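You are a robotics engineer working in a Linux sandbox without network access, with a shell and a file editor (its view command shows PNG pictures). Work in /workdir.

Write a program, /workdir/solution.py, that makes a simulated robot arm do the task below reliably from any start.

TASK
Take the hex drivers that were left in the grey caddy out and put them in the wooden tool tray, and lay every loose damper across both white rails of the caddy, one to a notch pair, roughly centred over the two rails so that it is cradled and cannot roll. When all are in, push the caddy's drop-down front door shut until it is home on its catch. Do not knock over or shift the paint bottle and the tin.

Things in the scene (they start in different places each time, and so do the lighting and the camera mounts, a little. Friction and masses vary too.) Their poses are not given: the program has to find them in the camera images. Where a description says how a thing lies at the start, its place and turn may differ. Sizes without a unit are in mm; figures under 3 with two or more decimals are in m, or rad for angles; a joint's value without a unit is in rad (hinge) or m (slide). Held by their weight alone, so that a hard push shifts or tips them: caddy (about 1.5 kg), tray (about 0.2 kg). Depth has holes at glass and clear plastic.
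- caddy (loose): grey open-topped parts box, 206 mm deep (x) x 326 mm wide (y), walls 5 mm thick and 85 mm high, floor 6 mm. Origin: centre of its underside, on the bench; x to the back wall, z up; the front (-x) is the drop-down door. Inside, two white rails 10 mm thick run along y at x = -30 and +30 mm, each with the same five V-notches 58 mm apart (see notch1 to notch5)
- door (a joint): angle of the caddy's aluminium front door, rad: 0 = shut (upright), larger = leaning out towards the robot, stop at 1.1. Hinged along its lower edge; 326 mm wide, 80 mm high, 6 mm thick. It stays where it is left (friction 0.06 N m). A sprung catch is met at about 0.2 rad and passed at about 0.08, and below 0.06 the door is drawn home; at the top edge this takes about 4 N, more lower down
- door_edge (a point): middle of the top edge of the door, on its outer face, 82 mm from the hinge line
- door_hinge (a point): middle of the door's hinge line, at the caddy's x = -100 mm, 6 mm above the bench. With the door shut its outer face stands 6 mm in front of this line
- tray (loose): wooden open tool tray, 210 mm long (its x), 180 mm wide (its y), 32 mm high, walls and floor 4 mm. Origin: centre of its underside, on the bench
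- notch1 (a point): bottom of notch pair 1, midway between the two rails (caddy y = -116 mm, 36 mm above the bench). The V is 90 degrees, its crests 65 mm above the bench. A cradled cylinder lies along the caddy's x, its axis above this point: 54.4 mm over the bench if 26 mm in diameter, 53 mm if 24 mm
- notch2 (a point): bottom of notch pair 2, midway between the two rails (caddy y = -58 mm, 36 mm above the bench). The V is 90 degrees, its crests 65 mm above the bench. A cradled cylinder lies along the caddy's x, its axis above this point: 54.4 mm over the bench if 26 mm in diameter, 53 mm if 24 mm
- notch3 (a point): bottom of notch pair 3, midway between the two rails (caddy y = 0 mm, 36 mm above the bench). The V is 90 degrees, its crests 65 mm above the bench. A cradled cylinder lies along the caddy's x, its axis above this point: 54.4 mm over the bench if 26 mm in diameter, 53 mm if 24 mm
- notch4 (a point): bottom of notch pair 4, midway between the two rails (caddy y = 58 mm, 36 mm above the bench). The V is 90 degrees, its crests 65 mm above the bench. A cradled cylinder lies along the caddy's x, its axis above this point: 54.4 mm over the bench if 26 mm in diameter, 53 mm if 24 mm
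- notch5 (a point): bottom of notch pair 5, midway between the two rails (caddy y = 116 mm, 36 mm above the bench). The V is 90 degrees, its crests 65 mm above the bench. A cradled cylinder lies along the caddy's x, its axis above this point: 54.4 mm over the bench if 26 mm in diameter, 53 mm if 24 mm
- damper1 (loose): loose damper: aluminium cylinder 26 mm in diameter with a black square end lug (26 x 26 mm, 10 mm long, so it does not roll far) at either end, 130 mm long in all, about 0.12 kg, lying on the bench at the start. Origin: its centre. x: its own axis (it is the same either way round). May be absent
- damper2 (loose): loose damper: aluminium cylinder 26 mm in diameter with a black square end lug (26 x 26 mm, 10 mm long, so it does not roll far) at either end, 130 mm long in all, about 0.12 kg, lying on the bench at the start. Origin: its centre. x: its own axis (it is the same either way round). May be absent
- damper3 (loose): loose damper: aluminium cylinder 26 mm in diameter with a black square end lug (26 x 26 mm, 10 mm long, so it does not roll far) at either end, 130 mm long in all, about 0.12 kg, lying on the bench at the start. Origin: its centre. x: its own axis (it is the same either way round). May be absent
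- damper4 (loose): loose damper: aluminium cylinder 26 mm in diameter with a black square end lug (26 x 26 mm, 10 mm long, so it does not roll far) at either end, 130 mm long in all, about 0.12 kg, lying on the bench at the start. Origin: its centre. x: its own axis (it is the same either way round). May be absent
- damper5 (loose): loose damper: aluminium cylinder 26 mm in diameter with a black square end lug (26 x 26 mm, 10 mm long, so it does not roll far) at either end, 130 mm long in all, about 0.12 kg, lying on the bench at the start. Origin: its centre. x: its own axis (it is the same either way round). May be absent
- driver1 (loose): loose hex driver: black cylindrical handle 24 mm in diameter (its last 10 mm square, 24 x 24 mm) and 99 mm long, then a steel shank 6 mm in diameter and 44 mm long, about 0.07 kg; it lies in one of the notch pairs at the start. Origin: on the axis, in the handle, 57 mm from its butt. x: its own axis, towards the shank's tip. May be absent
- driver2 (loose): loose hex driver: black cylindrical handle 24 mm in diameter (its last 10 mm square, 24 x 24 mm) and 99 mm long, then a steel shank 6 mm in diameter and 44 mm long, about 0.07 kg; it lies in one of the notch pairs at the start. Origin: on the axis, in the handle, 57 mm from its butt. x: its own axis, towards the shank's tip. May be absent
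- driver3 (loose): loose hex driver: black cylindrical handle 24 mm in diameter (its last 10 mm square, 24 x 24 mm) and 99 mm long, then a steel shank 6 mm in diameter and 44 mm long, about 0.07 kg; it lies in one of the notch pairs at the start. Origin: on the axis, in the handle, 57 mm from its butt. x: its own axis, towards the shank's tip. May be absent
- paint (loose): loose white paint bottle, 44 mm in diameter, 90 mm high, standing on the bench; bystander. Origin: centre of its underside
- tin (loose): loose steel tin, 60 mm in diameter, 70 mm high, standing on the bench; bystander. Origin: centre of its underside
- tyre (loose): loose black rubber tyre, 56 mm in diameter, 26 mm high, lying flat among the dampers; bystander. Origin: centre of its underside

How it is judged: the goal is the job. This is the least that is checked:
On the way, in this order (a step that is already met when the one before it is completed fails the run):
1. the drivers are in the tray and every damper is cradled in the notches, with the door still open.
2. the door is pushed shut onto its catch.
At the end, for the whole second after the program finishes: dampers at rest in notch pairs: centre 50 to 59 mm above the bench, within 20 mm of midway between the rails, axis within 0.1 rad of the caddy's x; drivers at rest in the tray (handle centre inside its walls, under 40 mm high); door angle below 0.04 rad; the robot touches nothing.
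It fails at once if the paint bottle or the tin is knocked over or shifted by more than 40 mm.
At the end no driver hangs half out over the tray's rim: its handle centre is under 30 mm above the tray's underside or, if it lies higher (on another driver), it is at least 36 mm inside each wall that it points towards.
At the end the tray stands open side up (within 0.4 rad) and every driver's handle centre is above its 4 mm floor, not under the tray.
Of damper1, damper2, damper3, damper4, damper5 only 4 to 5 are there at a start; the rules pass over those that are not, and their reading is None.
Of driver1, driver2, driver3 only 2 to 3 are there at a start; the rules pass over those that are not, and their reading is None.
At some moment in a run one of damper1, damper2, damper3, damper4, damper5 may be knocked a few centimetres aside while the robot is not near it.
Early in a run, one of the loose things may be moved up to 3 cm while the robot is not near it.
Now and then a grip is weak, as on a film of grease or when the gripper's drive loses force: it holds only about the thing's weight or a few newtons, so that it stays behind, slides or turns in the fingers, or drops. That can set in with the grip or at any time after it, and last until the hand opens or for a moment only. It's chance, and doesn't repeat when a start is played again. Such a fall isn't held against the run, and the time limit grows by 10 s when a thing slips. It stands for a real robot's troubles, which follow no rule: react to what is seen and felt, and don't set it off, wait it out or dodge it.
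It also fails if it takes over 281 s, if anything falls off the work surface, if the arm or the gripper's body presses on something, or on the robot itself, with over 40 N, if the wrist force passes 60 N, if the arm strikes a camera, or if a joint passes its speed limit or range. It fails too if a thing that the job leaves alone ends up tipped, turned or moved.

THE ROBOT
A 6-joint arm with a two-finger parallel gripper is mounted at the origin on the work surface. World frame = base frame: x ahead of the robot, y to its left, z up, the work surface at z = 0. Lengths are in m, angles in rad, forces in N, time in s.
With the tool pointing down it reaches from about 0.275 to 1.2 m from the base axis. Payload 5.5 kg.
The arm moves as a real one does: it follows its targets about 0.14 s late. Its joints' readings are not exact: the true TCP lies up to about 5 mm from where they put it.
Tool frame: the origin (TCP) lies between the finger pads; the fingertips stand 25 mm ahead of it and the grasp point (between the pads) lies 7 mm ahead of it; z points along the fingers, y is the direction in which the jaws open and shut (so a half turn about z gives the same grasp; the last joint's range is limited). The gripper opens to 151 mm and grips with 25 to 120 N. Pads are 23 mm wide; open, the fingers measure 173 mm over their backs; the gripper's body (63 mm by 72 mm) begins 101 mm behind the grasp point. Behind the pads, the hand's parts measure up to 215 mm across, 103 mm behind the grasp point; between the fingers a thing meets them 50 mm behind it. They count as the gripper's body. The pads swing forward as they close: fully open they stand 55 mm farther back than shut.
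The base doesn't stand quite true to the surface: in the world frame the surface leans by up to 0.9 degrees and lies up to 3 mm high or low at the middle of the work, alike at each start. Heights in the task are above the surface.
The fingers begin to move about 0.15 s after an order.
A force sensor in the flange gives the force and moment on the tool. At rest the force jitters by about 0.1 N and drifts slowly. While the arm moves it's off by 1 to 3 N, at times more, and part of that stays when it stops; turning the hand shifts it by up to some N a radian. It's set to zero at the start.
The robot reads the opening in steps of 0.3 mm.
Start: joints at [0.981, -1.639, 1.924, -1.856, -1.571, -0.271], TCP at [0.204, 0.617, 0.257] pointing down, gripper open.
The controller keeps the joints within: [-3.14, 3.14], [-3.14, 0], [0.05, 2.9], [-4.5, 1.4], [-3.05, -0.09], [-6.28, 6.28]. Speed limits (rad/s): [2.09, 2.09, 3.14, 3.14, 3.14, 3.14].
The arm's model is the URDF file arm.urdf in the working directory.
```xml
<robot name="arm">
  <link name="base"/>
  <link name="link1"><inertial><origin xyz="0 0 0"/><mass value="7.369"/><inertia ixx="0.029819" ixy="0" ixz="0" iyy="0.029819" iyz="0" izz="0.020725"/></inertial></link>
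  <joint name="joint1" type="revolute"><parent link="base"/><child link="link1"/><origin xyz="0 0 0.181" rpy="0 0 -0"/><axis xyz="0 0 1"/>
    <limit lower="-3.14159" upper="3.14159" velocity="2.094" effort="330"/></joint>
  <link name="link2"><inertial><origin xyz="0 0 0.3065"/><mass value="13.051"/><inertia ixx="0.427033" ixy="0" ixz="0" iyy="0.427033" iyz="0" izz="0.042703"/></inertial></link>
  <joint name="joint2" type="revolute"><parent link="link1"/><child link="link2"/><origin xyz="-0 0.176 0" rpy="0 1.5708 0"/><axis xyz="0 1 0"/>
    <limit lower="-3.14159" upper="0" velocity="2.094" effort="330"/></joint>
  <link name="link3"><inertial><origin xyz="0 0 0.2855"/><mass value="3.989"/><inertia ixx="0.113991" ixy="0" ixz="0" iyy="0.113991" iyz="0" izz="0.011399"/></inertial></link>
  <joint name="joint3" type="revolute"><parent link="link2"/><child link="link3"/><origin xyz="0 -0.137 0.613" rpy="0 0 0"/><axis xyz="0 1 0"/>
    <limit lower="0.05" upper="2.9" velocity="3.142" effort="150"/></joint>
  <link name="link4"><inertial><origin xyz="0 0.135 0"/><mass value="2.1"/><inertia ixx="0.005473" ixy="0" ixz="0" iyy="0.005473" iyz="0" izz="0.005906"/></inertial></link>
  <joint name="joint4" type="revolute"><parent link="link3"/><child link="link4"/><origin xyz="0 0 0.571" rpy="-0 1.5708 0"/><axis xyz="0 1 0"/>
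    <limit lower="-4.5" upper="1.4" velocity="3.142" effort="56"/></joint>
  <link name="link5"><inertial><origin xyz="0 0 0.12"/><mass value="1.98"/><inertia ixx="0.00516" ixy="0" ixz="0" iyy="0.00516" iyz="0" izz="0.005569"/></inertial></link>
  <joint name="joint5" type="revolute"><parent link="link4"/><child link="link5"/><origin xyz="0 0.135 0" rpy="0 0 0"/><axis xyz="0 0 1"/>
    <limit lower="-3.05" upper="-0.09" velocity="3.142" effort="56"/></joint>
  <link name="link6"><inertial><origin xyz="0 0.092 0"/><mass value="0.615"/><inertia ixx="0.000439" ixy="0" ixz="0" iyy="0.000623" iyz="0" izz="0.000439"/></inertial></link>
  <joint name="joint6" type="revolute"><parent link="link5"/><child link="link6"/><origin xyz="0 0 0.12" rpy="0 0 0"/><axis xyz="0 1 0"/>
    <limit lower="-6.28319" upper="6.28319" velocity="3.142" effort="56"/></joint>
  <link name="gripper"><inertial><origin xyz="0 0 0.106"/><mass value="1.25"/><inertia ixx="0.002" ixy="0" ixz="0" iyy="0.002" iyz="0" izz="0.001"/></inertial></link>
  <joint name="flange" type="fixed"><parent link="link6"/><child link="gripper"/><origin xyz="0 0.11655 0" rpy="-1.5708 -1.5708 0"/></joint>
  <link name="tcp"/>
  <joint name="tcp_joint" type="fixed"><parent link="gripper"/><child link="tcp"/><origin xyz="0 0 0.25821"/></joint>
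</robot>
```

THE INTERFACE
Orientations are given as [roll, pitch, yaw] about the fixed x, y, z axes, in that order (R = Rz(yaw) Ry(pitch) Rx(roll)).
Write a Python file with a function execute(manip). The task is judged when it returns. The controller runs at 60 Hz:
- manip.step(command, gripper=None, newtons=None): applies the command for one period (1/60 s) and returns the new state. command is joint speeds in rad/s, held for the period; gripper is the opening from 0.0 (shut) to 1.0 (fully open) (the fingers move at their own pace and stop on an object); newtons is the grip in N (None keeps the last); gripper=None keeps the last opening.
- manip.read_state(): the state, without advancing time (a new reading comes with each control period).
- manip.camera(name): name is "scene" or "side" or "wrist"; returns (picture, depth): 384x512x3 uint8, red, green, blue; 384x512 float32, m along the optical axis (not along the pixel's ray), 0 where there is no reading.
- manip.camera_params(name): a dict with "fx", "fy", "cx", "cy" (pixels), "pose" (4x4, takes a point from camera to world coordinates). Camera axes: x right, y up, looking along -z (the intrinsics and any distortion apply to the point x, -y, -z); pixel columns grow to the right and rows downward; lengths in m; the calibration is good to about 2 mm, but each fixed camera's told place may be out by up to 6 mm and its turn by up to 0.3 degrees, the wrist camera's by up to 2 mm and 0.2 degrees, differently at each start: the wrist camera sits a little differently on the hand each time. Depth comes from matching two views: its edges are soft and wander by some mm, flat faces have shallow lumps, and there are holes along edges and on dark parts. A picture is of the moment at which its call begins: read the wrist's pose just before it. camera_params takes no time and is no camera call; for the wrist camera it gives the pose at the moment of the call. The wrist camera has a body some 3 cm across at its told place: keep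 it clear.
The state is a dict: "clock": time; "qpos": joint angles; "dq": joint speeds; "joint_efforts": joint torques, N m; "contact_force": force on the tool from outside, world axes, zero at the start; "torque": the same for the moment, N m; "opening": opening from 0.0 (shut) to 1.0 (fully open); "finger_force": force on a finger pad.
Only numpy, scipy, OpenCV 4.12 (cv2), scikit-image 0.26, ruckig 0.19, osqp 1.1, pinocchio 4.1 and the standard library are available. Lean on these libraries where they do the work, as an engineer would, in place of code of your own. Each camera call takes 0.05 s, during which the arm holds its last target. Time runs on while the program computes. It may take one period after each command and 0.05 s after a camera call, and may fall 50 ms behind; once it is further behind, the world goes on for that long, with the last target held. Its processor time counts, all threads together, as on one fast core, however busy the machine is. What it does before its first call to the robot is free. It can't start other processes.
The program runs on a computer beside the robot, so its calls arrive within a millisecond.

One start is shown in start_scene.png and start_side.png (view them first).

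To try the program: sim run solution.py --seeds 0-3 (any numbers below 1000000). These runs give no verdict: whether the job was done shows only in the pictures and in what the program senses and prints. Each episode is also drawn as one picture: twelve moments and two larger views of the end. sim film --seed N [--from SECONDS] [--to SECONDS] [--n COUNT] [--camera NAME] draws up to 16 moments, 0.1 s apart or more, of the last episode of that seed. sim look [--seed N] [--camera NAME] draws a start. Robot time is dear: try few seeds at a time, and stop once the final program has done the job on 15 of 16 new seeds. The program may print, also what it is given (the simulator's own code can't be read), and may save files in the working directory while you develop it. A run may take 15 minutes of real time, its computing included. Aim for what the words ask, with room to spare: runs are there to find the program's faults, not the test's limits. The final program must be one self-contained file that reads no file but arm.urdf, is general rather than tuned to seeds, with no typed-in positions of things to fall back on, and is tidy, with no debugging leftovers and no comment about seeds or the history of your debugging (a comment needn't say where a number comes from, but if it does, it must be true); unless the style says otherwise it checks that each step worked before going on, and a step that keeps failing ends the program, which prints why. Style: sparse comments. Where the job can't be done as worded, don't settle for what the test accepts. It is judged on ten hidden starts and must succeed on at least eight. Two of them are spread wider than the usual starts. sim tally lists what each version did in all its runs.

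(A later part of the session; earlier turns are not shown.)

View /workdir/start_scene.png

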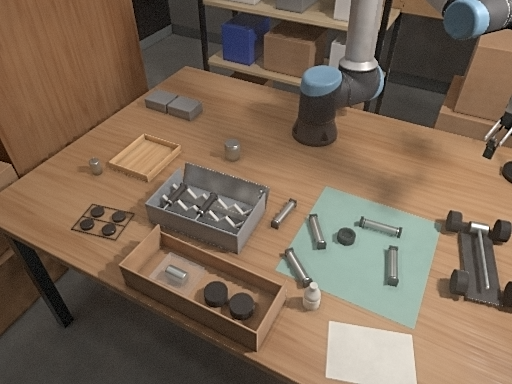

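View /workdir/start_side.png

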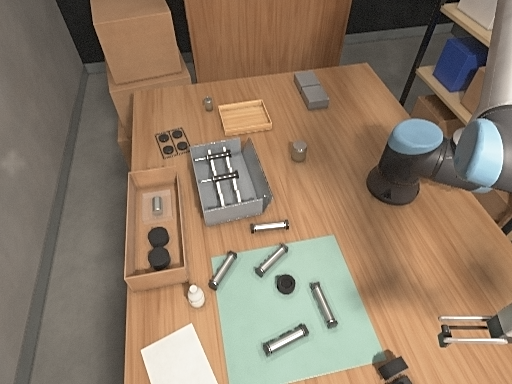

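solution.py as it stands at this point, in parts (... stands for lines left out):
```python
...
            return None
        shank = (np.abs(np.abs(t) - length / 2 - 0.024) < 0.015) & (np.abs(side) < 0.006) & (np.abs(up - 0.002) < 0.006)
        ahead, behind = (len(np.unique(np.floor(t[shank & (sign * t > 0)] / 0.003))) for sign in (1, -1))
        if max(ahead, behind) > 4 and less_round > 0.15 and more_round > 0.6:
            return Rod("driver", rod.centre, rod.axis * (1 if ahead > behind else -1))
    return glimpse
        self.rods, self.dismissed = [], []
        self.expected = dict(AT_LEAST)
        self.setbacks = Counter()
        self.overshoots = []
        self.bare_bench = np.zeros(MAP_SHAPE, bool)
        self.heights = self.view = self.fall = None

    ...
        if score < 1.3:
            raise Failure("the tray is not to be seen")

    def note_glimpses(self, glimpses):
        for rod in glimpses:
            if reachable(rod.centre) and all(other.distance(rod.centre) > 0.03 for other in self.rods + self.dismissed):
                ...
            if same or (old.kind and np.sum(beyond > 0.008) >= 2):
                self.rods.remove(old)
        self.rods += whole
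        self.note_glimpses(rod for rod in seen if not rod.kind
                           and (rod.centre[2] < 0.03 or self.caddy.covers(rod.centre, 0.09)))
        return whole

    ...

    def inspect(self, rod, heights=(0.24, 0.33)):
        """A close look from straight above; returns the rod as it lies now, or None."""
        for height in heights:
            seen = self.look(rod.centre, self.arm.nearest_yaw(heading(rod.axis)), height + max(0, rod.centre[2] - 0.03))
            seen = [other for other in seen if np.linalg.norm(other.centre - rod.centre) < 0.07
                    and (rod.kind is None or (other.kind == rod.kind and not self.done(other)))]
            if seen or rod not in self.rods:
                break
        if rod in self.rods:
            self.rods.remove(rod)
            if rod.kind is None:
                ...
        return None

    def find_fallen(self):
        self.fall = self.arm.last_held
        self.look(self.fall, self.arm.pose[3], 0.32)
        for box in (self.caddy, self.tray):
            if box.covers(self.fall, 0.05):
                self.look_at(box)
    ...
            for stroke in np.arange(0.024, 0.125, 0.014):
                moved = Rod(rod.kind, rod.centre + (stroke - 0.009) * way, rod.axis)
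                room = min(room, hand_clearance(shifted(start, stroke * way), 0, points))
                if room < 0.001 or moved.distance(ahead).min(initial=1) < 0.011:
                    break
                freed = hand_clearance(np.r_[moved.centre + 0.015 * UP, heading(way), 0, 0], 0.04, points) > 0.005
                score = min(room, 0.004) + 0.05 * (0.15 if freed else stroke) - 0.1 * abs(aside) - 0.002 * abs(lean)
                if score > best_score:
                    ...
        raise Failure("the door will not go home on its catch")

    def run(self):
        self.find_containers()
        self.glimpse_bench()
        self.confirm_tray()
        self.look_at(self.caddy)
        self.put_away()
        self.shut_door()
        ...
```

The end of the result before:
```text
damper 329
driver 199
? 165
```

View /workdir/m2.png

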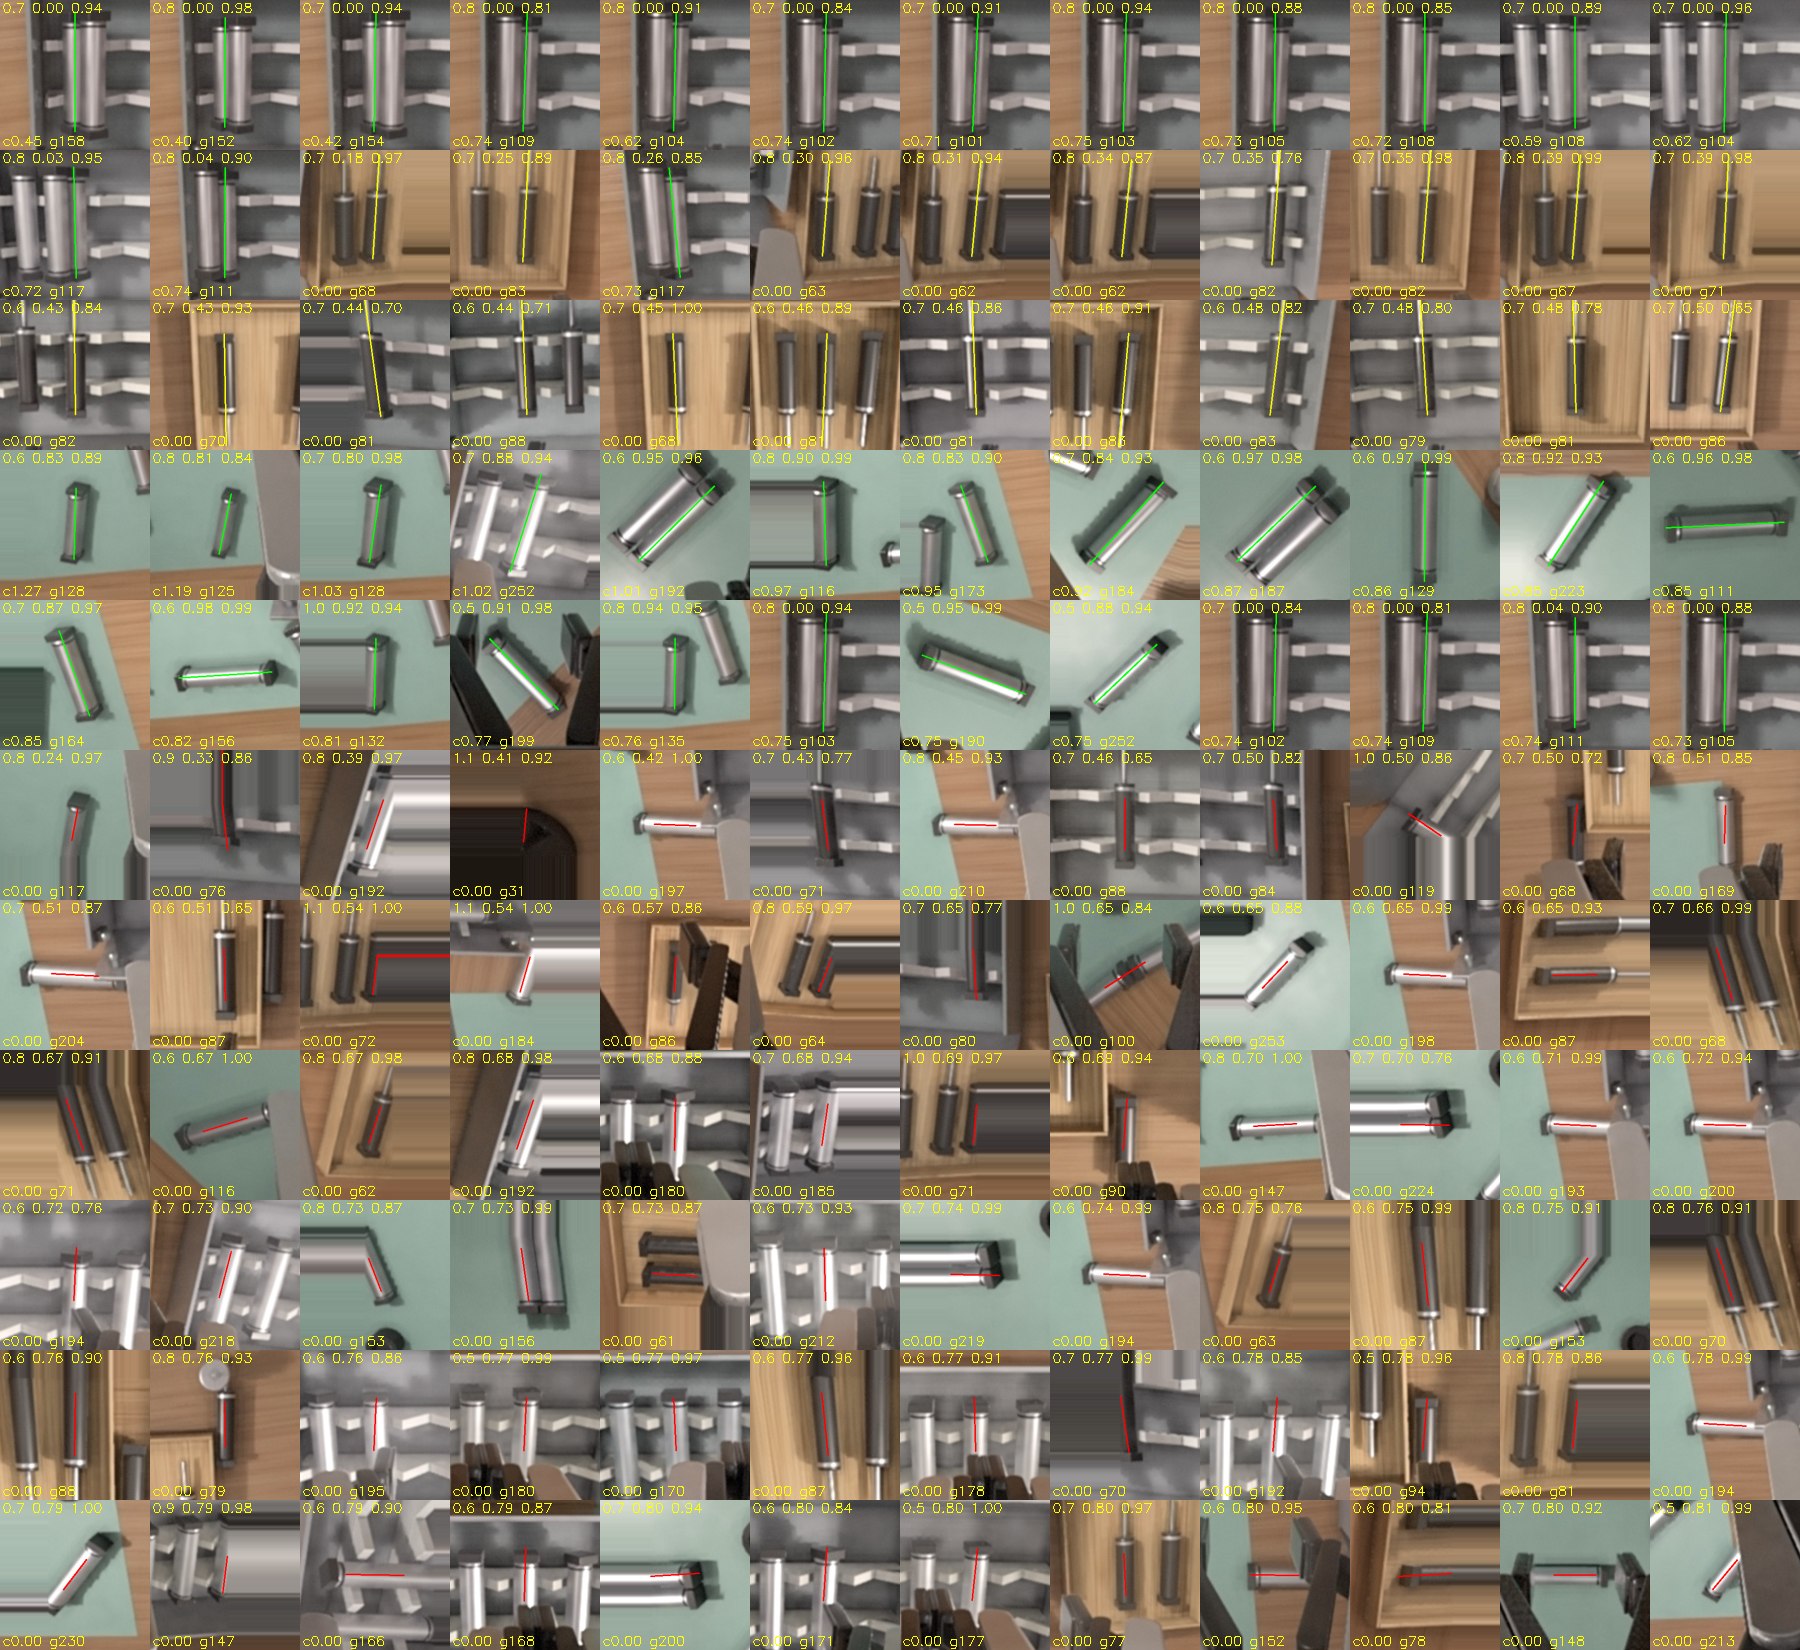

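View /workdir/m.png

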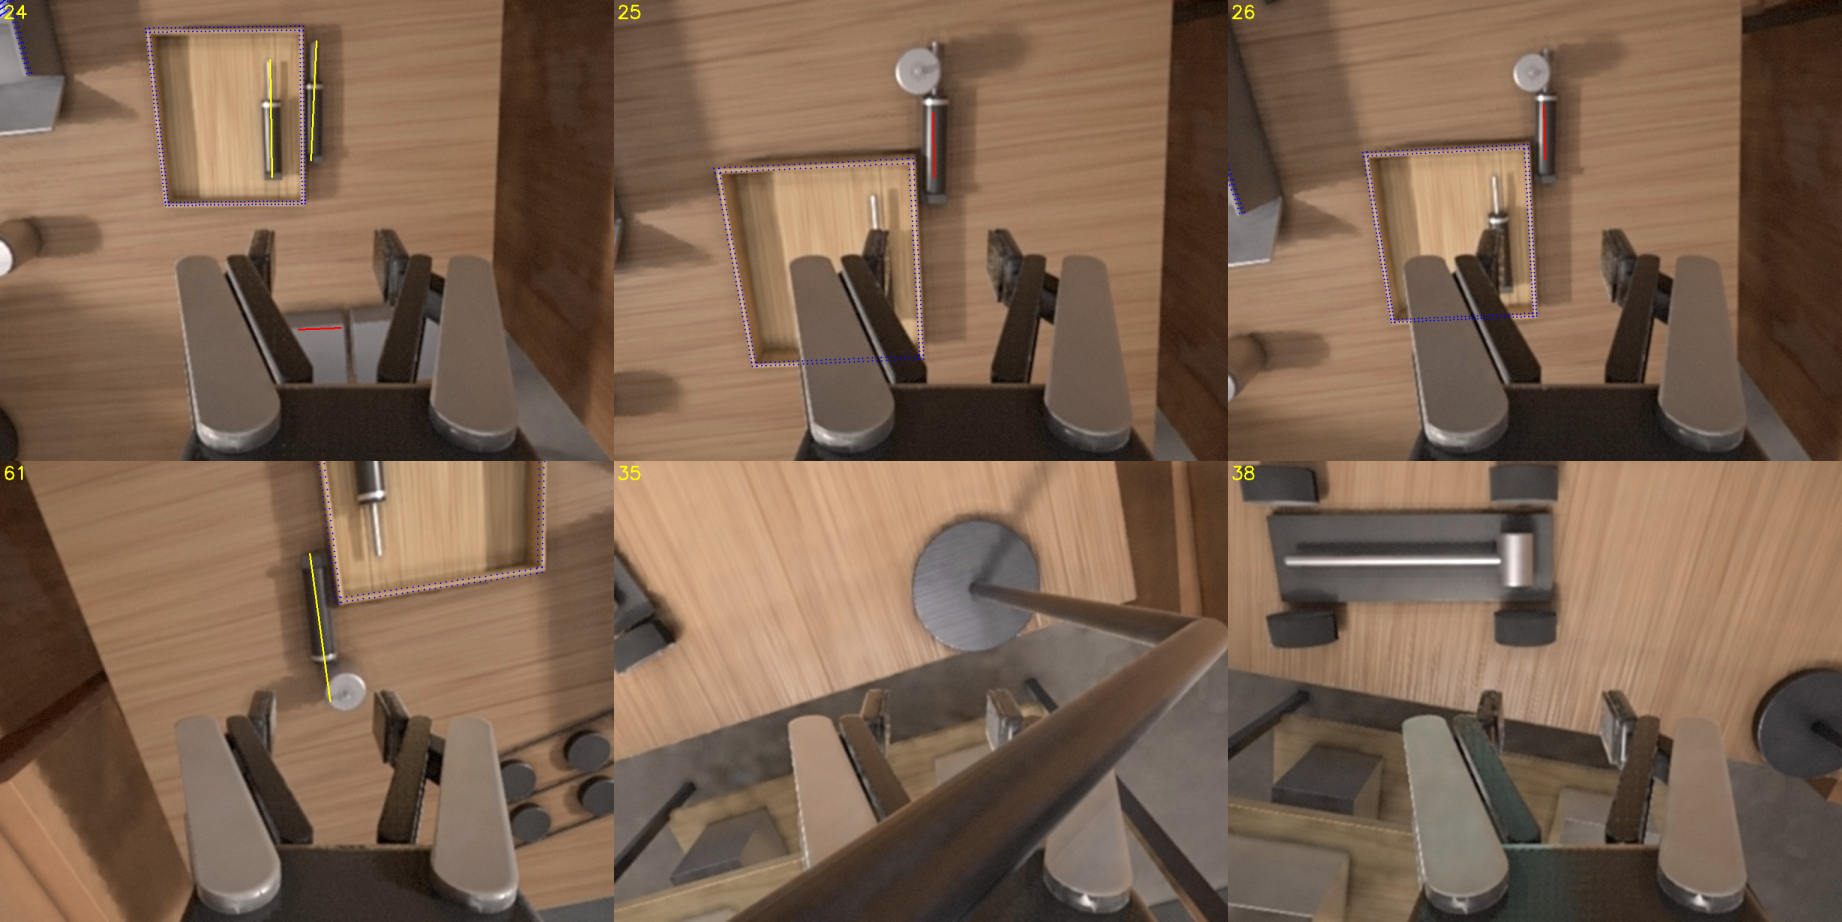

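```bash
cd /workdir; python - <<'E'
exec(open('dev/ed.py').read())
rep("if max(ahead, behind) > 4 and less_round > 0.15 and more_round > 0.6:","if max(ahead, behind) > 4 and less_round > 0.15 and less_round + more_round > 0.75:")
rep('''                if room < 0.001 or moved.distance(ahead).min(initial=1) < 0.011:
                    break
''','''                in_sight = np.all(self.view.depth_beyond(moved.spine()[[0, -1]] + 0.008 * way) > -0.1)
                if room < 0.001 or not in_sight or moved.distance(ahead).min(initial=1) < 0.011:
                    break
''')
rep('''        self.note_glimpses(rod for rod in seen if not rod.kind
                           and (rod.centre[2] < 0.03 or self.caddy.covers(rod.centre, 0.09)))''','''        self.note_glimpses(rod for rod in seen if not rod.kind and self.likely_place(rod.centre))''')
rep('''    def note_glimpses(self''','''    def likely_place(self, point):
        """On the caddy or the tray, or on the bench close to them or to where rods have been."""
        if self.caddy.covers(point, 0.09) or self.tray.covers(point, 0.03):
            return True
        return point[2] < 0.03 and (self.caddy.covers(point, 0.15) or self.tray.covers(point, 0.1)
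                                    or any(np.linalg.norm(point[:2] - p[:2]) < 0.17 for p in self.haunts))

    def note_glimpses(self''')
rep('''        self.overshoots = []
''','''        self.haunts, self.overshoots = [], []
''')
rep('''        self.fall = self.arm.last_held
''','''        self.fall = self.arm.last_held
        self.haunts.append(self.fall)
''')
rep('''        self.find_containers()
        self.glimpse_bench()
''','''        self.find_containers()
        self.glimpse_bench()
        self.haunts = [rod.centre for rod in self.rods]
''')
rep('''        for height in heights:
            seen = self.look(rod.centre, self.arm.nearest_yaw(heading(rod.axis)), height + max(0, rod.centre[2] - 0.03))
''','''        for height, yaw in zip(heights, heading(rod.axis) + np.array([0, np.pi / 2])):
            seen = self.look(rod.centre, self.arm.nearest_yaw(yaw), height + max(0, rod.centre[2] - 0.03))
''')
rep('''            if seen or rod not in self.rods:
                break
''','''            if seen:
                break
''')
E
sed -n '640,1300p' solution.py
```

```text
    t = t - (first + last) / 2
    less_round, more_round = roundness(view, near, rod, length / 2 - 0.012)
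    glimpse = rod if less_round > 0.42 else None
    if np.isnan(beyond).any() or beyond.min() < -0.1:
        return glimpse
    if length > 0.116:
        if less_round > 0.5 or (more_round > 0.75 and lug_contrast(t[crest], grey[crest]) < 0.8):
            return Rod("damper", rod.centre, rod.axis)
    elif beyond.min() > -0.015:
        if length < 0.086:
            return None
        shank = (np.abs(np.abs(t) - length / 2 - 0.024) < 0.015) & (np.abs(side) < 0.006) & (np.abs(up - 0.002) < 0.006)
        ahead, behind = (len(np.unique(np.floor(t[shank & (sign * t > 0)] / 0.003))) for sign in (1, -1))
        if max(ahead, behind) > 4 and less_round > 0.15 and less_round + more_round > 0.75:
            return Rod("driver", rod.centre, rod.axis * (1 if ahead > behind else -1))
    return glimpse


def find_rods(view):
    """Points on a rod, moved inward along their normals by its radius, pile up on its axis."""
    use = view.low & (view.smooth[:, 2] > view.bench_level + 0.014) & (view.facing > 0.5)
    votes = view.smooth[use] - 0.0115 * view.normals[use]
    if len(votes) < 50:
        return []
    count = cKDTree(votes).query_ball_point(votes, 0.003, return_length=True)
    votes = votes[count * view.pixel[use] ** 2 / (np.pi * 0.003**2) > 1.6]
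    votes = votes[np.unique(np.round(votes / 0.002), axis=0, return_index=True)[1]]
    rng, rods = np.random.default_rng(0), []
    for _ in range(24):
        if len(votes) < 30:
            break
        best = np.zeros(0, int)
        for a in votes[rng.integers(len(votes), size=25)]:
            near = np.flatnonzero(np.linalg.norm(votes - a, axis=1) < 0.11)
            offsets = votes[near] - a
            spans = np.linalg.norm(offsets, axis=1)
            partners = np.flatnonzero((spans > 0.025) & (spans < 0.08))
            if len(partners):
                partners = rng.choice(partners, 8)
                along = offsets @ (offsets[partners] / spans[partners, None]).T
                inside = spans[:, None] ** 2 - along**2 < 0.003**2
                best = max(best, near[inside[:, inside.sum(0).argmax()]], key=len)
        if len(best) < 25:
            break
        centre = votes[best].mean(0)
        axis = np.linalg.svd(votes[best] - centre, full_matrices=False)[2][0]
        t = (votes - centre) @ axis
        off_axis = np.linalg.norm(votes - centre - np.outer(t, axis), axis=1)
        first, last = longest_run(t[(off_axis < 0.004) & (np.abs(t) < 0.16)], 0.025)
        spent = (off_axis < 0.008) & (t >= first) & (t <= last)
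        spent[best] = True
        if last - first > 0.04 and abs(axis[2]) < 0.85:
            rod = measure_rod(view, Rod(None, centre + axis * (first + last) / 2, axis), (last - first) / 2)
            if rod and all(other.distance(rod.centre) > 0.015 for other in rods):
                rods.append(rod)
                if rod.kind and np.any(rod.distance(votes) < 0.008):
                    spent = rod.distance(votes) < 0.008
        votes = votes[~spent]
    return rods


def glimpse_rods(heights):
    """Bars of a rod's size lying on the bench, in the fixed cameras' rough height map."""
    tall = heights > 0.042
    level = np.where(tall | np.isnan(heights), 0.005, np.clip(heights, 0, 0.024))
    yaws, scores = np.arange(0, np.pi, np.pi / 18), []
    for yaw in yaws:
        x, y = stencil(16, yaw)
        body = [(np.abs(x - middle) < 0.017) & (np.abs(y) < 0.009) for middle in (-0.032, 0, 0.032)]
        flanks = (np.abs(x) < 0.045) & (np.abs(np.abs(y) - 0.028) < 0.006)
        score = np.min([mean_under(level, part) for part in body], axis=0) - mean_under(level, flanks)
        scores.append(np.where(mean_under(tall, np.any(body, axis=0)) < 0.05, score, 0))
    score, yaw = np.max(scores, axis=0), yaws[np.argmax(scores, axis=0)]
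    peaks = (score > 0.0125) & (score == ndimage.maximum_filter(score, 11))
    order = np.argsort(-score[peaks])
    return [Rod(None, np.r_[xy, 0.013], turn(a)[:, 0]) for xy, a in zip(cell_centres()[peaks][order], yaw[peaks][order])]


@dataclass
class Hold:
    """A rod in the fingers: its centre in the tool frame, and its slope from tool x to tool z."""
    kind: str
    centre: np.ndarray
    slope: float
    shank_side: int

    def tool_pose(self, centre, yaw):
        pose = np.r_[centre, yaw, np.clip(-self.slope, -0.6, 0.6), 0.0]
        return shifted(pose, -attitude(pose) @ self.centre)

    def rod(self, pose):
        tool = attitude(pose)
        axis = self.shank_side * tool @ [np.cos(self.slope), 0, np.sin(self.slope)]
        return Rod(self.kind, pose[:3] + tool @ self.centre, axis)


def measure_hold(view, pose, hold):
    """Fit the half of the held rod that the wrist camera sees; None if it is not there."""
    x, y, z = ((view.points[view.facing > 0.3] - pose[:3]) @ attitude(pose)).T
    radius = RADIUS[hold.kind]
    keep = (x > 0.016) & (np.hypot(x, z - 0.014) < 0.115) & (np.abs(y) < 0.006) & (z > -0.06)
    keep &= view.points[view.facing > 0.3, 2] > pose[2] - 0.08
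    x, z, crown = x[keep], z[keep], np.sqrt(radius**2 - y[keep] ** 2)
    close = np.hypot(x, z - 0.014) < 0.045
    slopes, depths = np.reshape(np.meshgrid(np.arange(-1.0, 1.0, 0.02), np.arange(0.004, 0.03, 0.001)), (2, -1, 1))
    sample = thinned(np.flatnonzero(close), 300)
    support = np.exp(-((x[sample] * np.sin(slopes) - (z[sample] - depths) * np.cos(slopes) - crown[sample])
                       / 0.0015) ** 2).sum(1)
    if support.max() < 50:
        return None
    slope, depth = slopes[support.argmax(), 0], depths[support.argmax(), 0]
    crest = np.abs(x * np.sin(slope) - (z - depth) * np.cos(slope) - crown - 0.001) < 0.0055
    end = longest_run((x * np.cos(slope) + (z - depth) * np.sin(slope))[crest], 0.006)[1]
    along = end - HALF_LENGTH[hold.kind]
    return Hold(hold.kind, np.array([along * np.cos(slope), 0, depth + along * np.sin(slope)]), slope, hold.shank_side)


# ---------------------------------------------------------------- the job

class Job:
    def __init__(self, manip):
        self.manip = manip
        self.arm = Arm(manip)
        self.caddy, self.tray = Caddy(), Tray()
        self.rods, self.dismissed = [], []
        self.expected = dict(AT_LEAST)
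        self.setbacks = Counter()
        self.haunts, self.overshoots = [], []
        self.bare_bench = np.zeros(MAP_SHAPE, bool)
        self.heights = self.view = self.fall = None

    def setback(self, what, limit=6):
        print(f"{self.arm.state['clock']:.0f} s: {what}")
        self.setbacks[what] += 1
        if self.setbacks[what] >= limit:
            raise Failure(f"{what}, {limit} times")

    def done(self, rod):
        return (rod.kind == "damper" and self.caddy.cradles(rod)) or (rod.kind == "driver" and self.tray.holds(rod))

    def count_done(self, kind):
        return sum(rod.kind == kind and self.done(rod) for rod in self.rods)

    # ---- looking

    def scan_bench(self):
        clouds = [View(self.manip, name, pin.SE3.Identity()).solid for name in ("scene", "side")]
        planes = [fit_bench(cloud) for cloud in clouds]
        frames = [bench_frame(plane) for plane in planes]
        self.heights = height_map(np.vstack([(cloud - frame.translation) @ frame.rotation
                                             for cloud, frame in zip(clouds, frames)]))
        return bench_frame(np.mean(planes, axis=0))

    def find_containers(self):
        self.arm.level_on(self.scan_bench())
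        centres = cell_centres()
        allowed = np.abs(np.linalg.norm(centres, axis=-1) - np.mean(REACH)) < np.ptp(REACH) / 2
        score, self.caddy.pose = self.caddy.match(self.heights, np.arange(-1.2, 1.21, 0.06), allowed)
        if score < 1.4:
            raise Failure("the caddy is not to be seen")
        allowed &= np.linalg.norm(centres - self.caddy.pose[:2], axis=-1) > 0.19
        score, self.tray.pose = self.tray.match(self.heights, np.arange(-np.pi / 2, np.pi / 2, 0.07), allowed)
        if score < 1.3:
            raise Failure("the tray is not to be seen")

    def likely_place(self, point):
        """On the caddy or the tray, or on the bench close to them or to where rods have been."""
        if self.caddy.covers(point, 0.09) or self.tray.covers(point, 0.03):
            return True
        return point[2] < 0.03 and (self.caddy.covers(point, 0.15) or self.tray.covers(point, 0.1)
                                    or any(np.linalg.norm(point[:2] - p[:2]) < 0.17 for p in self.haunts))

    def note_glimpses(self, glimpses):
        for rod in glimpses:
            if reachable(rod.centre) and all(other.distance(rod.centre) > 0.03 for other in self.rods + self.dismissed):
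                self.rods.append(rod)

    def glimpse_bench(self):
        self.note_glimpses(rod for rod in glimpse_rods(self.heights)
                           if not any(box.covers(rod.centre, 0.012) for box in (self.caddy, self.tray)))

    def snapshot(self):
        self.arm.settle()
        self.view = View(self.manip, "wrist", self.arm.bench, min(0.135, self.arm.pose[2] - 0.036))
        heights = height_map(self.view.solid)
        seen = ~np.isnan(heights)
        self.bare_bench[seen] = heights[seen] < self.view.bench_level + 0.0075

    def look(self, point, yaw, height):
        """Look down on a point with an empty hand and bring the list of rods up to date."""
        self.arm.rise()
        self.arm.gap_order = LOOK_GAP
        self.arm.travel(np.r_[point[:2] - 0.03 * turn(yaw)[:2, 0], height, yaw, 0, 0])
        self.snapshot()
        seen = find_rods(self.view)
        whole = [rod for rod in seen if rod.kind]
        for old in list(self.rods):
            same = [rod for rod in whole if rod.distance(old.centre) < (0.015 if old.kind else 0.025)]
            for rod in same:
                rod.tries = old.tries
            beyond = self.view.depth_beyond(old.centre + np.outer(np.linspace(-0.04, 0.04, 5), old.axis) + 0.012 * UP)
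            if same or (old.kind and np.sum(beyond > 0.008) >= 2):
                self.rods.remove(old)
        self.rods += whole
        self.note_glimpses(rod for rod in seen if not rod.kind and self.likely_place(rod.centre))
        return whole

    def wall_points(self):
        """The last view without the rods, with upright faces moved in to the middle of their walls."""
        points = self.view.solid - self.view.solid_normals * [0.0025, 0.0025, 0]
        for rod in self.rods:
            if rod.kind:
                points = points[rod.distance(points) > 0.019]
        return points

    def look_at(self, box):
        for _ in range(3):
            before = box.pose
            self.look(box.pose, self.arm.nearest_yaw(box.pose[3]), 0.32)
            box.track(self.wall_points())
            if box is self.caddy:
                box.measure_door(self.view)
            if np.linalg.norm(box.pose[:2] - before[:2]) < 0.018:
                return

    def confirm_tray(self):
        """The fixed cameras can mistake the tray's length for its width."""
        self.look(self.tray.pose, self.arm.nearest_yaw(self.tray.pose[3]), 0.38)
        nearby = np.linalg.norm(cell_centres() - self.tray.pose[:2], axis=-1) < 0.07
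        score, self.tray.pose = self.tray.match(height_map(self.view.points), np.arange(-np.pi / 2, np.pi / 2, 0.06), nearby)
        if score < 1.3:
            raise Failure("the tray is not where the fixed cameras saw it")
        self.tray.track(self.wall_points())

    def inspect(self, rod, heights=(0.24, 0.33)):
        """A close look from straight above; returns the rod as it lies now, or None."""
        for height, yaw in zip(heights, heading(rod.axis) + np.array([0, np.pi / 2])):
            seen = self.look(rod.centre, self.arm.nearest_yaw(yaw), height + max(0, rod.centre[2] - 0.03))
            seen = [other for other in seen if np.linalg.norm(other.centre - rod.centre) < 0.07
                    and (rod.kind is None or (other.kind == rod.kind and not self.done(other)))]
            if seen:
                break
        if rod in self.rods:
            self.rods.remove(rod)
            if rod.kind is None:
                self.dismissed.append(rod)
        return min(seen, key=lambda other: np.linalg.norm(other.centre - rod.centre), default=None)

    def obstacles(self, around, but=None):
        """Points of the caddy, the tray, the rods and whatever else the last view shows."""
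        cloud = self.view.solid[self.view.solid[:, 2] > self.floor_at(around) + 0.011]
        cloud = cloud[np.linalg.norm(cloud[:, :2] - around[:2], axis=1) < 0.24]
        for box in (self.caddy, self.tray):
            cloud = cloud[box.distance(box.local(cloud)) > 0.005]
        cloud = cloud[self.caddy.door_distance(self.caddy.local(cloud), self.caddy.door) > 0.005]
        for rod in self.rods:
            if rod.kind:
                cloud = cloud[rod.distance(cloud) > 0.021]
        cloud = cloud[cKDTree(cloud).query_ball_point(cloud, 0.005, return_length=True) >= 10]
        points = np.vstack([cloud, self.caddy.shell(), self.tray.shell()]
                           + [rod.shell() for rod in self.rods if rod.kind and rod is not but])
        points = points[np.linalg.norm(points[:, :2] - around[:2], axis=1) < 0.24]
        return points[np.unique(np.round(points / 0.003), axis=0, return_index=True)[1]]

    def floor_at(self, point):
        for box in (self.caddy, self.tray):
            if box.covers(point):
                return box.pose[2] + box.FLOOR
        points = self.view.solid
        bench = (np.abs(points[:, 2]) < 0.009) & (np.linalg.norm(points[:, :2] - point[:2], axis=1) < 0.1)
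        return np.median(points[bench, 2]) if bench.any() else 0.0

    # ---- picking up

    def plan_grasp(self, rod, points, floor):
        """The best pose and opening for a grip across the rod, or None if the hand has no room."""
        yaw = self.arm.nearest_yaw(heading(rod.axis))
        forward = rod.axis * np.sign(rod.axis @ turn(yaw)[:, 0])
        slope = -np.arcsin(forward[2])
        width = 2 * RADIUS[rod.kind]
        balance = rod.centre + rod.axis * (0.007 if rod.kind == "driver" else 0.0)
        points = points[np.linalg.norm(points[:, :2] - rod.centre[:2], axis=1) < 0.13]
        # A grip far from the middle costs a second one, so it is left until the other rods are gone.
        spots = [0, 0.005, -0.005, 0.01, -0.01] + [0.02, -0.02, 0.03, -0.03, 0.04, -0.04] * (rod.tries > 1)
        options = []
        for along, roll, spare, depth, pitch in product(
                spots, (0, 0.13, -0.13, 0.26, -0.26, 0.45, -0.45), (0.022, 0.015, 0.009), (0.013, 0.01, 0.008, 0.005),
                {np.clip(slope, -0.6, 0.6), np.clip(slope, -0.25, 0.25)}):
            cost = (0.1 * abs(along) + 0.008 * abs(roll) + 0.1 * (0.022 - spare) + 0.25 * (0.013 - depth)
                    + 0.005 * abs(pitch - slope) + 0.004 * (abs(along) > 0.015))
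            options.append((cost, along, roll, width + spare, depth, pitch))
< truncated lines 292-335 >
...t them."""
        if self.arm.holding:
            self.snapshot()
            seen = measure_hold(self.view, self.arm.pose, hold)
            if self.arm.holding:
                hold = seen or Hold(hold.kind, np.array([0, 0, 0.03]), np.pi / 2, hold.shank_side)
                self.view.drop_solid(hold.rod(self.arm.pose).distance(self.view.solid) < 0.025)
                return hold
        self.setback(f"a {hold.kind} slipped out of the fingers", 8)
        self.find_fallen()
        return None

    def find_fallen(self):
        self.fall = self.arm.last_held
        self.haunts.append(self.fall)
        self.look(self.fall, self.arm.pose[3], 0.32)
        for box in (self.caddy, self.tray):
            if box.covers(self.fall, 0.05):
                self.look_at(box)

    def plan_end_grasp(self, rod, points, floor):
        """The best pose for a grip over a damper's two ends, or None if the hand has no room."""
        if rod.kind != "damper" or abs(rod.axis[2]) > 0.15:
            return None
        yaw = self.arm.nearest_yaw(heading(rod.axis) + np.pi / 2)
        length = 2 * HALF_LENGTH[rod.kind]
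        best, best_score = None, -np.inf
        for aside, pitch, depth in product((0, 0.004, -0.004, 0.008, -0.008), (0, 0.15, -0.15, 0.3, -0.3),
                                           (0.007, 0.002, -0.003)):
            pose = np.r_[rod.centre + aside * turn(yaw)[:, 0], yaw, pitch, 0]
            pose = shifted(pose, attitude(pose)[:, 2] * (depth - tip_offset(length)))
            room = min(hand_clearance(pose, gap, points) for gap in (END_GAP, 0.138, length))
            score = min(room, 0.005) - 0.2 * abs(aside) - 0.005 * abs(pitch) + 0.2 * depth
            if room > 0.0015 and lowest_tip(pose, length) > floor + 0.004 and score > best_score:
                best, best_score = pose, score
        return best

    def move_by_ends(self, rod, pose):
        """Lift a damper out of a tight place by its ends and lay it on the open bench."""
        if not self.grip(rod, pose, END_GAP, 2 * HALF_LENGTH[rod.kind]):
            return
        hang = self.arm.pose[2] - rod.centre[2]
        spot = self.free_spot()
        self.arm.travel(np.r_[spot[:2], CARRY_Z + 0.01, pose[3:]], 0.25)
        self.snapshot()
        self.arm.put_down(np.r_[spot[:2], self.floor_at(spot) + 0.017 + hang, pose[3:]], END_GAP, FEEL)
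        self.find_fallen()

    def shove(self, rod):
        """Push a rod that cannot be gripped lengthwise towards free room, with the fingers shut."""
        rod = self.inspect(rod, heights=(0.4,))
        if rod is None:
            return
        points, floor = self.obstacles(rod.centre, rod), self.floor_at(rod.centre)
        best, best_score = None, -np.inf
        for sign, lean, aside in product((1, -1), (0, 0.2, -0.2, 0.4, -0.4), (0, 0.006, -0.006)):
            way = unit(rod.axis * [sign, sign, 0])
            tail = rod.spine()[0 if sign > 0 else -1]
            start = np.r_[tail - 0.02 * way + aside * np.cross(UP, way),
                          self.arm.nearest_yaw(heading(way) + np.pi / 2), lean, 0]
            start = shifted(start, -tip_offset(0) * attitude(start)[:, 2])
            start[2] += max(floor + 0.004 + self.depth_bias(), tail[2] - 0.009) - lowest_tip(start, 0)
            ahead = points[(points - rod.centre) @ way > HALF_LENGTH[rod.kind] - 0.005]
            room = hand_clearance(start, 0, points)
            for stroke in np.arange(0.024, 0.125, 0.014):
                moved = Rod(rod.kind, rod.centre + (stroke - 0.009) * way, rod.axis)
                room = min(room, hand_clearance(shifted(start, stroke * way), 0, points))
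                in_sight = np.all(self.view.depth_beyond(moved.spine()[[0, -1]] + 0.008 * way) > -0.1)
                if room < 0.001 or not in_sight or moved.distance(ahead).min(initial=1) < 0.011:
                    break
                freed = hand_clearance(np.r_[moved.centre + 0.015 * UP, heading(way), 0, 0], 0.04, points) > 0.005
                score = min(room, 0.004) + 0.05 * (0.15 if freed else stroke) - 0.1 * abs(aside) - 0.002 * abs(lean)
                if score > best_score:
                    best, best_score = (start, stroke * way), score
                if freed:
                    break
        if best is None:
            return
        start, push = best
        if self.arm.reach_in(start, 0.0):
            self.arm.move(shifted(start, push), 0.04, 7.0)
            rod.centre = rod.centre + self.arm.pose[:3] - start[:3]
            self.arm.move(shifted(self.arm.pose, -0.004 * unit(push)), 0.04)
        self.arm.rise()

    # ---- putting down

    def gate(self, point):
        """The place just outside the caddy's side wall nearest to a point, in line with the rails' middle."""
        return self.caddy.world([0, np.copysign(0.215, self.caddy.local(point)[1]), 0])

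    def carry(self, point, yaw):
        if self.arm.holding:
            self.arm.travel(np.r_[point[:2], CARRY_Z, yaw, 0, 0], 0.3)

    def notch_poses(self, hold, yaw, side):
        """Poses that seat the damper in a free notch, the farthest from the given side first."""
        points = self.obstacles(self.caddy.pose[:3])
        taken = [rod for rod in self.rods if rod.kind]
        for y in -side * NOTCHES[::-1]:
            for x, lift in product((0, 0.003, -0.003, 0.006, -0.006), (0.002, 0.006)):
                pose = hold.tool_pose(self.caddy.world([x, y, SEAT_Z + lift]), yaw)
                spine = hold.rod(pose).spine()
                if (all(rod.distance(spine).min() > 0.03 for rod in taken)
                        and hand_clearance(pose, 0.037, points) > 0.003):
                    yield pose
                    break

    def lane_poses(self, hold, yaw, side):
        """Poses that lay the driver along the tray, the farthest free lane first."""
        points = self.obstacles(self.tray.pose[:3])
        others = np.vstack([rod.shell() for rod in self.rods if rod.kind] + [self.tray.shell()])
        towards_shank = hold.shank_side * np.sign(np.cos(yaw - self.tray.pose[3]))
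        lanes = np.r_[np.arange(-0.052, -0.03, 0.004), sorted(np.arange(-0.028, 0.03, 0.004), key=abs),
                      np.arange(0.052, 0.03, -0.004), -0.064, 0.064]
        for lift, y in product((0.0, 0.008, 0.016, 0.028), side * lanes):
            pose = hold.tool_pose(self.tray.world([-towards_shank * SHANK / 2, y, Tray.FLOOR + 0.017]), yaw)
            if hold.rod(pose).distance(others).min() > 0.014:
                pose[2] += max(lift, self.tray.pose[2] + Tray.FLOOR + 0.002 - lowest_tip(pose, 0.035))
                if hand_clearance(pose, 0.035, points) > 0.003:
                    yield pose

    def place_for(self, hold, box, side):
        poses = self.notch_poses if box is self.caddy else self.lane_poses
        return next(poses(hold, self.arm.nearest_yaw(box.pose[3]), side), None) if abs(hold.slope) < 0.45 else None

    def deliver(self, hold):
        """Rods cross the caddy parallel to its notches and over the empty ones, the far places first."""
        box = self.caddy if hold.kind == "damper" else self.tray
        side = np.copysign(1, box.local(self.arm.pose[:3])[1])
        pose = self.place_for(hold, box, side)
        if pose is not None:
            if self.caddy.covers(self.arm.pose[:3]) != (box is self.caddy):
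                outside = self.arm.pose[:3] if box is self.caddy else pose[:3]
                self.carry(self.gate(outside), self.arm.nearest_yaw(self.caddy.pose[3]))
            self.carry(pose, self.arm.nearest_yaw(pose[3]))
            hold = self.check_hold(hold)
            if hold is None:
                return
            box.track(self.wall_points())
            pose = self.place_for(hold, box, side)
        if pose is not None:
            before = self.count_done(hold.kind)
            if self.arm.put_down(pose, 2 * RADIUS[hold.kind] + 0.011, 0.012):
                self.fall = pose[:3]
                self.look_at(box)
                if self.count_done(hold.kind) <= before:
                    self.setback(f"a {hold.kind} is not seen lying in its place")
                return
            hold = self.check_hold(hold)
            if hold is None:
                return
        self.setback(f"a {hold.kind} cannot be put in as it is held")
        self.set_aside(hold)

    def free_spot(self):
        free = ndimage.median_filter(self.bare_bench, 3)
        centres = cell_centres()
        room = np.minimum(ndimage.distance_transform_edt(free) * CELL, 0.105)
        radius = np.linalg.norm(centres, axis=-1)
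        score = room - 0.03 * np.linalg.norm(centres - self.arm.pose[:2], axis=-1)
        score[(radius < REACH[0] + 0.17) | (radius > REACH[1] - 0.2)] = -np.inf
        return np.r_[centres[np.unravel_index(score.argmax(), score.shape)], 0.0]

    def set_aside(self, hold):
        """Lay the rod on the open bench, to grip it afresh."""
        spot = self.free_spot()
        if self.caddy.covers(self.arm.pose[:3]):
            self.carry(self.gate(spot), self.arm.pose[3])
        self.carry(spot, self.arm.pose[3])
        hold = self.check_hold(hold)
        if hold is None:
            return
        floor = self.floor_at(spot)
        pose = hold.tool_pose(spot, self.arm.pose[3])
        pose[2] += floor + max(0.016 - hold.rod(pose).spine()[:, 2].min(), 0.005 - lowest_tip(pose, 0.025))
        self.arm.put_down(pose, LOOK_GAP, FEEL)
        self.find_fallen()

    # ---- the whole

    def next_rod(self):
        def order(rod):
            goal = self.tray if rod.kind == "driver" else self.caddy
            return (rod.kind != "driver" and not self.caddy.covers(rod.centre), rod.tries, rod.kind is None,
                    rod.kind != "driver", np.linalg.norm(rod.centre[:2] - goal.pose[:2]))
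        self.rods = [rod for rod in self.rods if not self.caddy.mimics(rod)]
        return min((rod for rod in self.rods if not self.done(rod)), key=order, default=None)

    def fetch(self, rod):
        rod = self.inspect(rod)
        if rod is None:
            return
        for box in (self.caddy, self.tray):
            if box.covers(rod.centre, 0.03):
                box.track(self.wall_points())
        if self.done(rod) or self.caddy.mimics(rod):
            return
        rod.tries += 1
        points, floor = self.obstacles(rod.centre, rod), self.floor_at(rod.centre)
        grasp = self.plan_grasp(rod, points, floor)
        if grasp is not None:
            hold = self.pick(rod, *grasp)
            if hold is not None:
                self.deliver(hold)
        elif rod.tries > 1:
            self.setback(f"no room for the fingers across a {rod.kind}", 8)
            by_ends = self.plan_end_grasp(rod, points, floor)
            if by_ends is not None:
                self.move_by_ends(rod, by_ends)
            else:
                self.shove(rod)

    def missing(self):
        return [kind for kind, count in self.expected.items() if self.count_done(kind) < count]

    def search(self):
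        """Look all round the last fall until something turns up."""
        centre = self.caddy.pose[:3] if self.fall is None else self.fall
        ring = [centre + reach * turn(angle)[:, 0] for reach in (0.12, 0.22) for angle in np.arange(6) * np.pi / 3]
        for point in filter(reachable, [self.tray.pose[:3], centre] + ring):
            self.look(point, self.arm.pose[3], 0.32)
            if self.next_rod() or not self.missing():
                return
        raise Failure(f"a {self.missing()[0]} is missing and nowhere to be seen")

    def put_away(self):
        checked = False
        while True:
            if self.arm.state["clock"] > TIME_BUDGET - 15:
                raise Failure("out of time")
            rod = self.next_rod()
            if rod is not None:
                self.fetch(rod)
                checked = False
            elif not checked:
                self.look_at(self.tray)
                self.scan_bench()
                self.glimpse_bench()
                self.look_at(self.caddy)
                checked = True
            elif self.missing():
                self.search()
            else:
                return

    def look_at_door(self):
        yaw = self.arm.nearest_yaw(self.caddy.pose[3] + np.pi, 2 * np.pi)
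        self.look(self.caddy.world([-0.085, 0, 0]), yaw, 0.26)
        self.caddy.track(self.wall_points())
        if not self.caddy.measure_door(self.view):
            raise Failure("the door is not to be seen")

    def push_door(self, extra, speed):
        """Lead the door's top edge round its arc with the side of the shut fingers."""
        caddy, yaw = self.caddy, self.arm.pose[3]

        def touching(angle, y, ahead):
            # The fingers rise faster than the edge, so that friction helps to lift the door.
            overlap = np.interp(angle, [0.35, 1.1], [0.009, 0.028])
            return np.r_[caddy.world(caddy.door_edge(angle) + [ahead - PAD_HALF, y, tip_offset(0) - overlap]), yaw, 0, 0]

        points = self.obstacles(caddy.world(caddy.door_edge(caddy.door)))
        points = points[caddy.door_distance(caddy.local(points), caddy.door) > 0.008]
        y = max((0, 0.03, -0.03, 0.06, -0.06, 0.09, -0.09),
                key=lambda y: min(hand_clearance(touching(caddy.door, y, -0.01), 0, points), 0.015) - 0.02 * abs(y))
        if self.arm.reach_in(touching(caddy.door, y, -0.01), 0.0):
            arc = [touching(angle, y, 0) for angle in np.linspace(caddy.door, 0.35, 25) if angle > 0.34]
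            if caddy.door < 0.35 or self.arm.follow(arc, 0.04, 12.0):
                # Level and brisk through the catch: a slow or lifting push slides the whole caddy.
                self.arm.move(np.r_[touching(0, y, extra)[:2], self.arm.pose[2:]], speed, 14.0)
                self.arm.settle()
        self.arm.move(shifted(self.arm.pose, -0.012 * turn(caddy.pose[3])[:, 0]), 0.08)
        self.arm.rise()

    def shut_door(self):
        self.look_at_door()
        for extra, speed in ((0.0, 0.07), (0.003, 0.09), (0.005, 0.02), (0.006, 0.12)):
            self.push_door(extra, speed)
            self.look_at_door()
            if self.caddy.door < 0.04:
                return
            self.setback("the door is not home")
        raise Failure("the door will not go home on its catch")

    def run(self):
        self.find_containers()
        self.glimpse_bench()
        self.haunts = [rod.centre for rod in self.rods]
        self.confirm_tray()
        self.look_at(self.caddy)
        self.put_away()
        self.shut_door()
        self.look_at(self.caddy)
        if self.next_rod() or self.missing():
            self.put_away()
        print(f"Done: {self.count_done('driver')} drivers in the tray, {self.count_done('damper')} dampers cradled, "
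              f"door at {self.caddy.door:.2f} rad.")


def execute(manip):
    try:
        Job(manip).run()
    except Failure as reason:
        print(f"Stopped: {reason}.")
```

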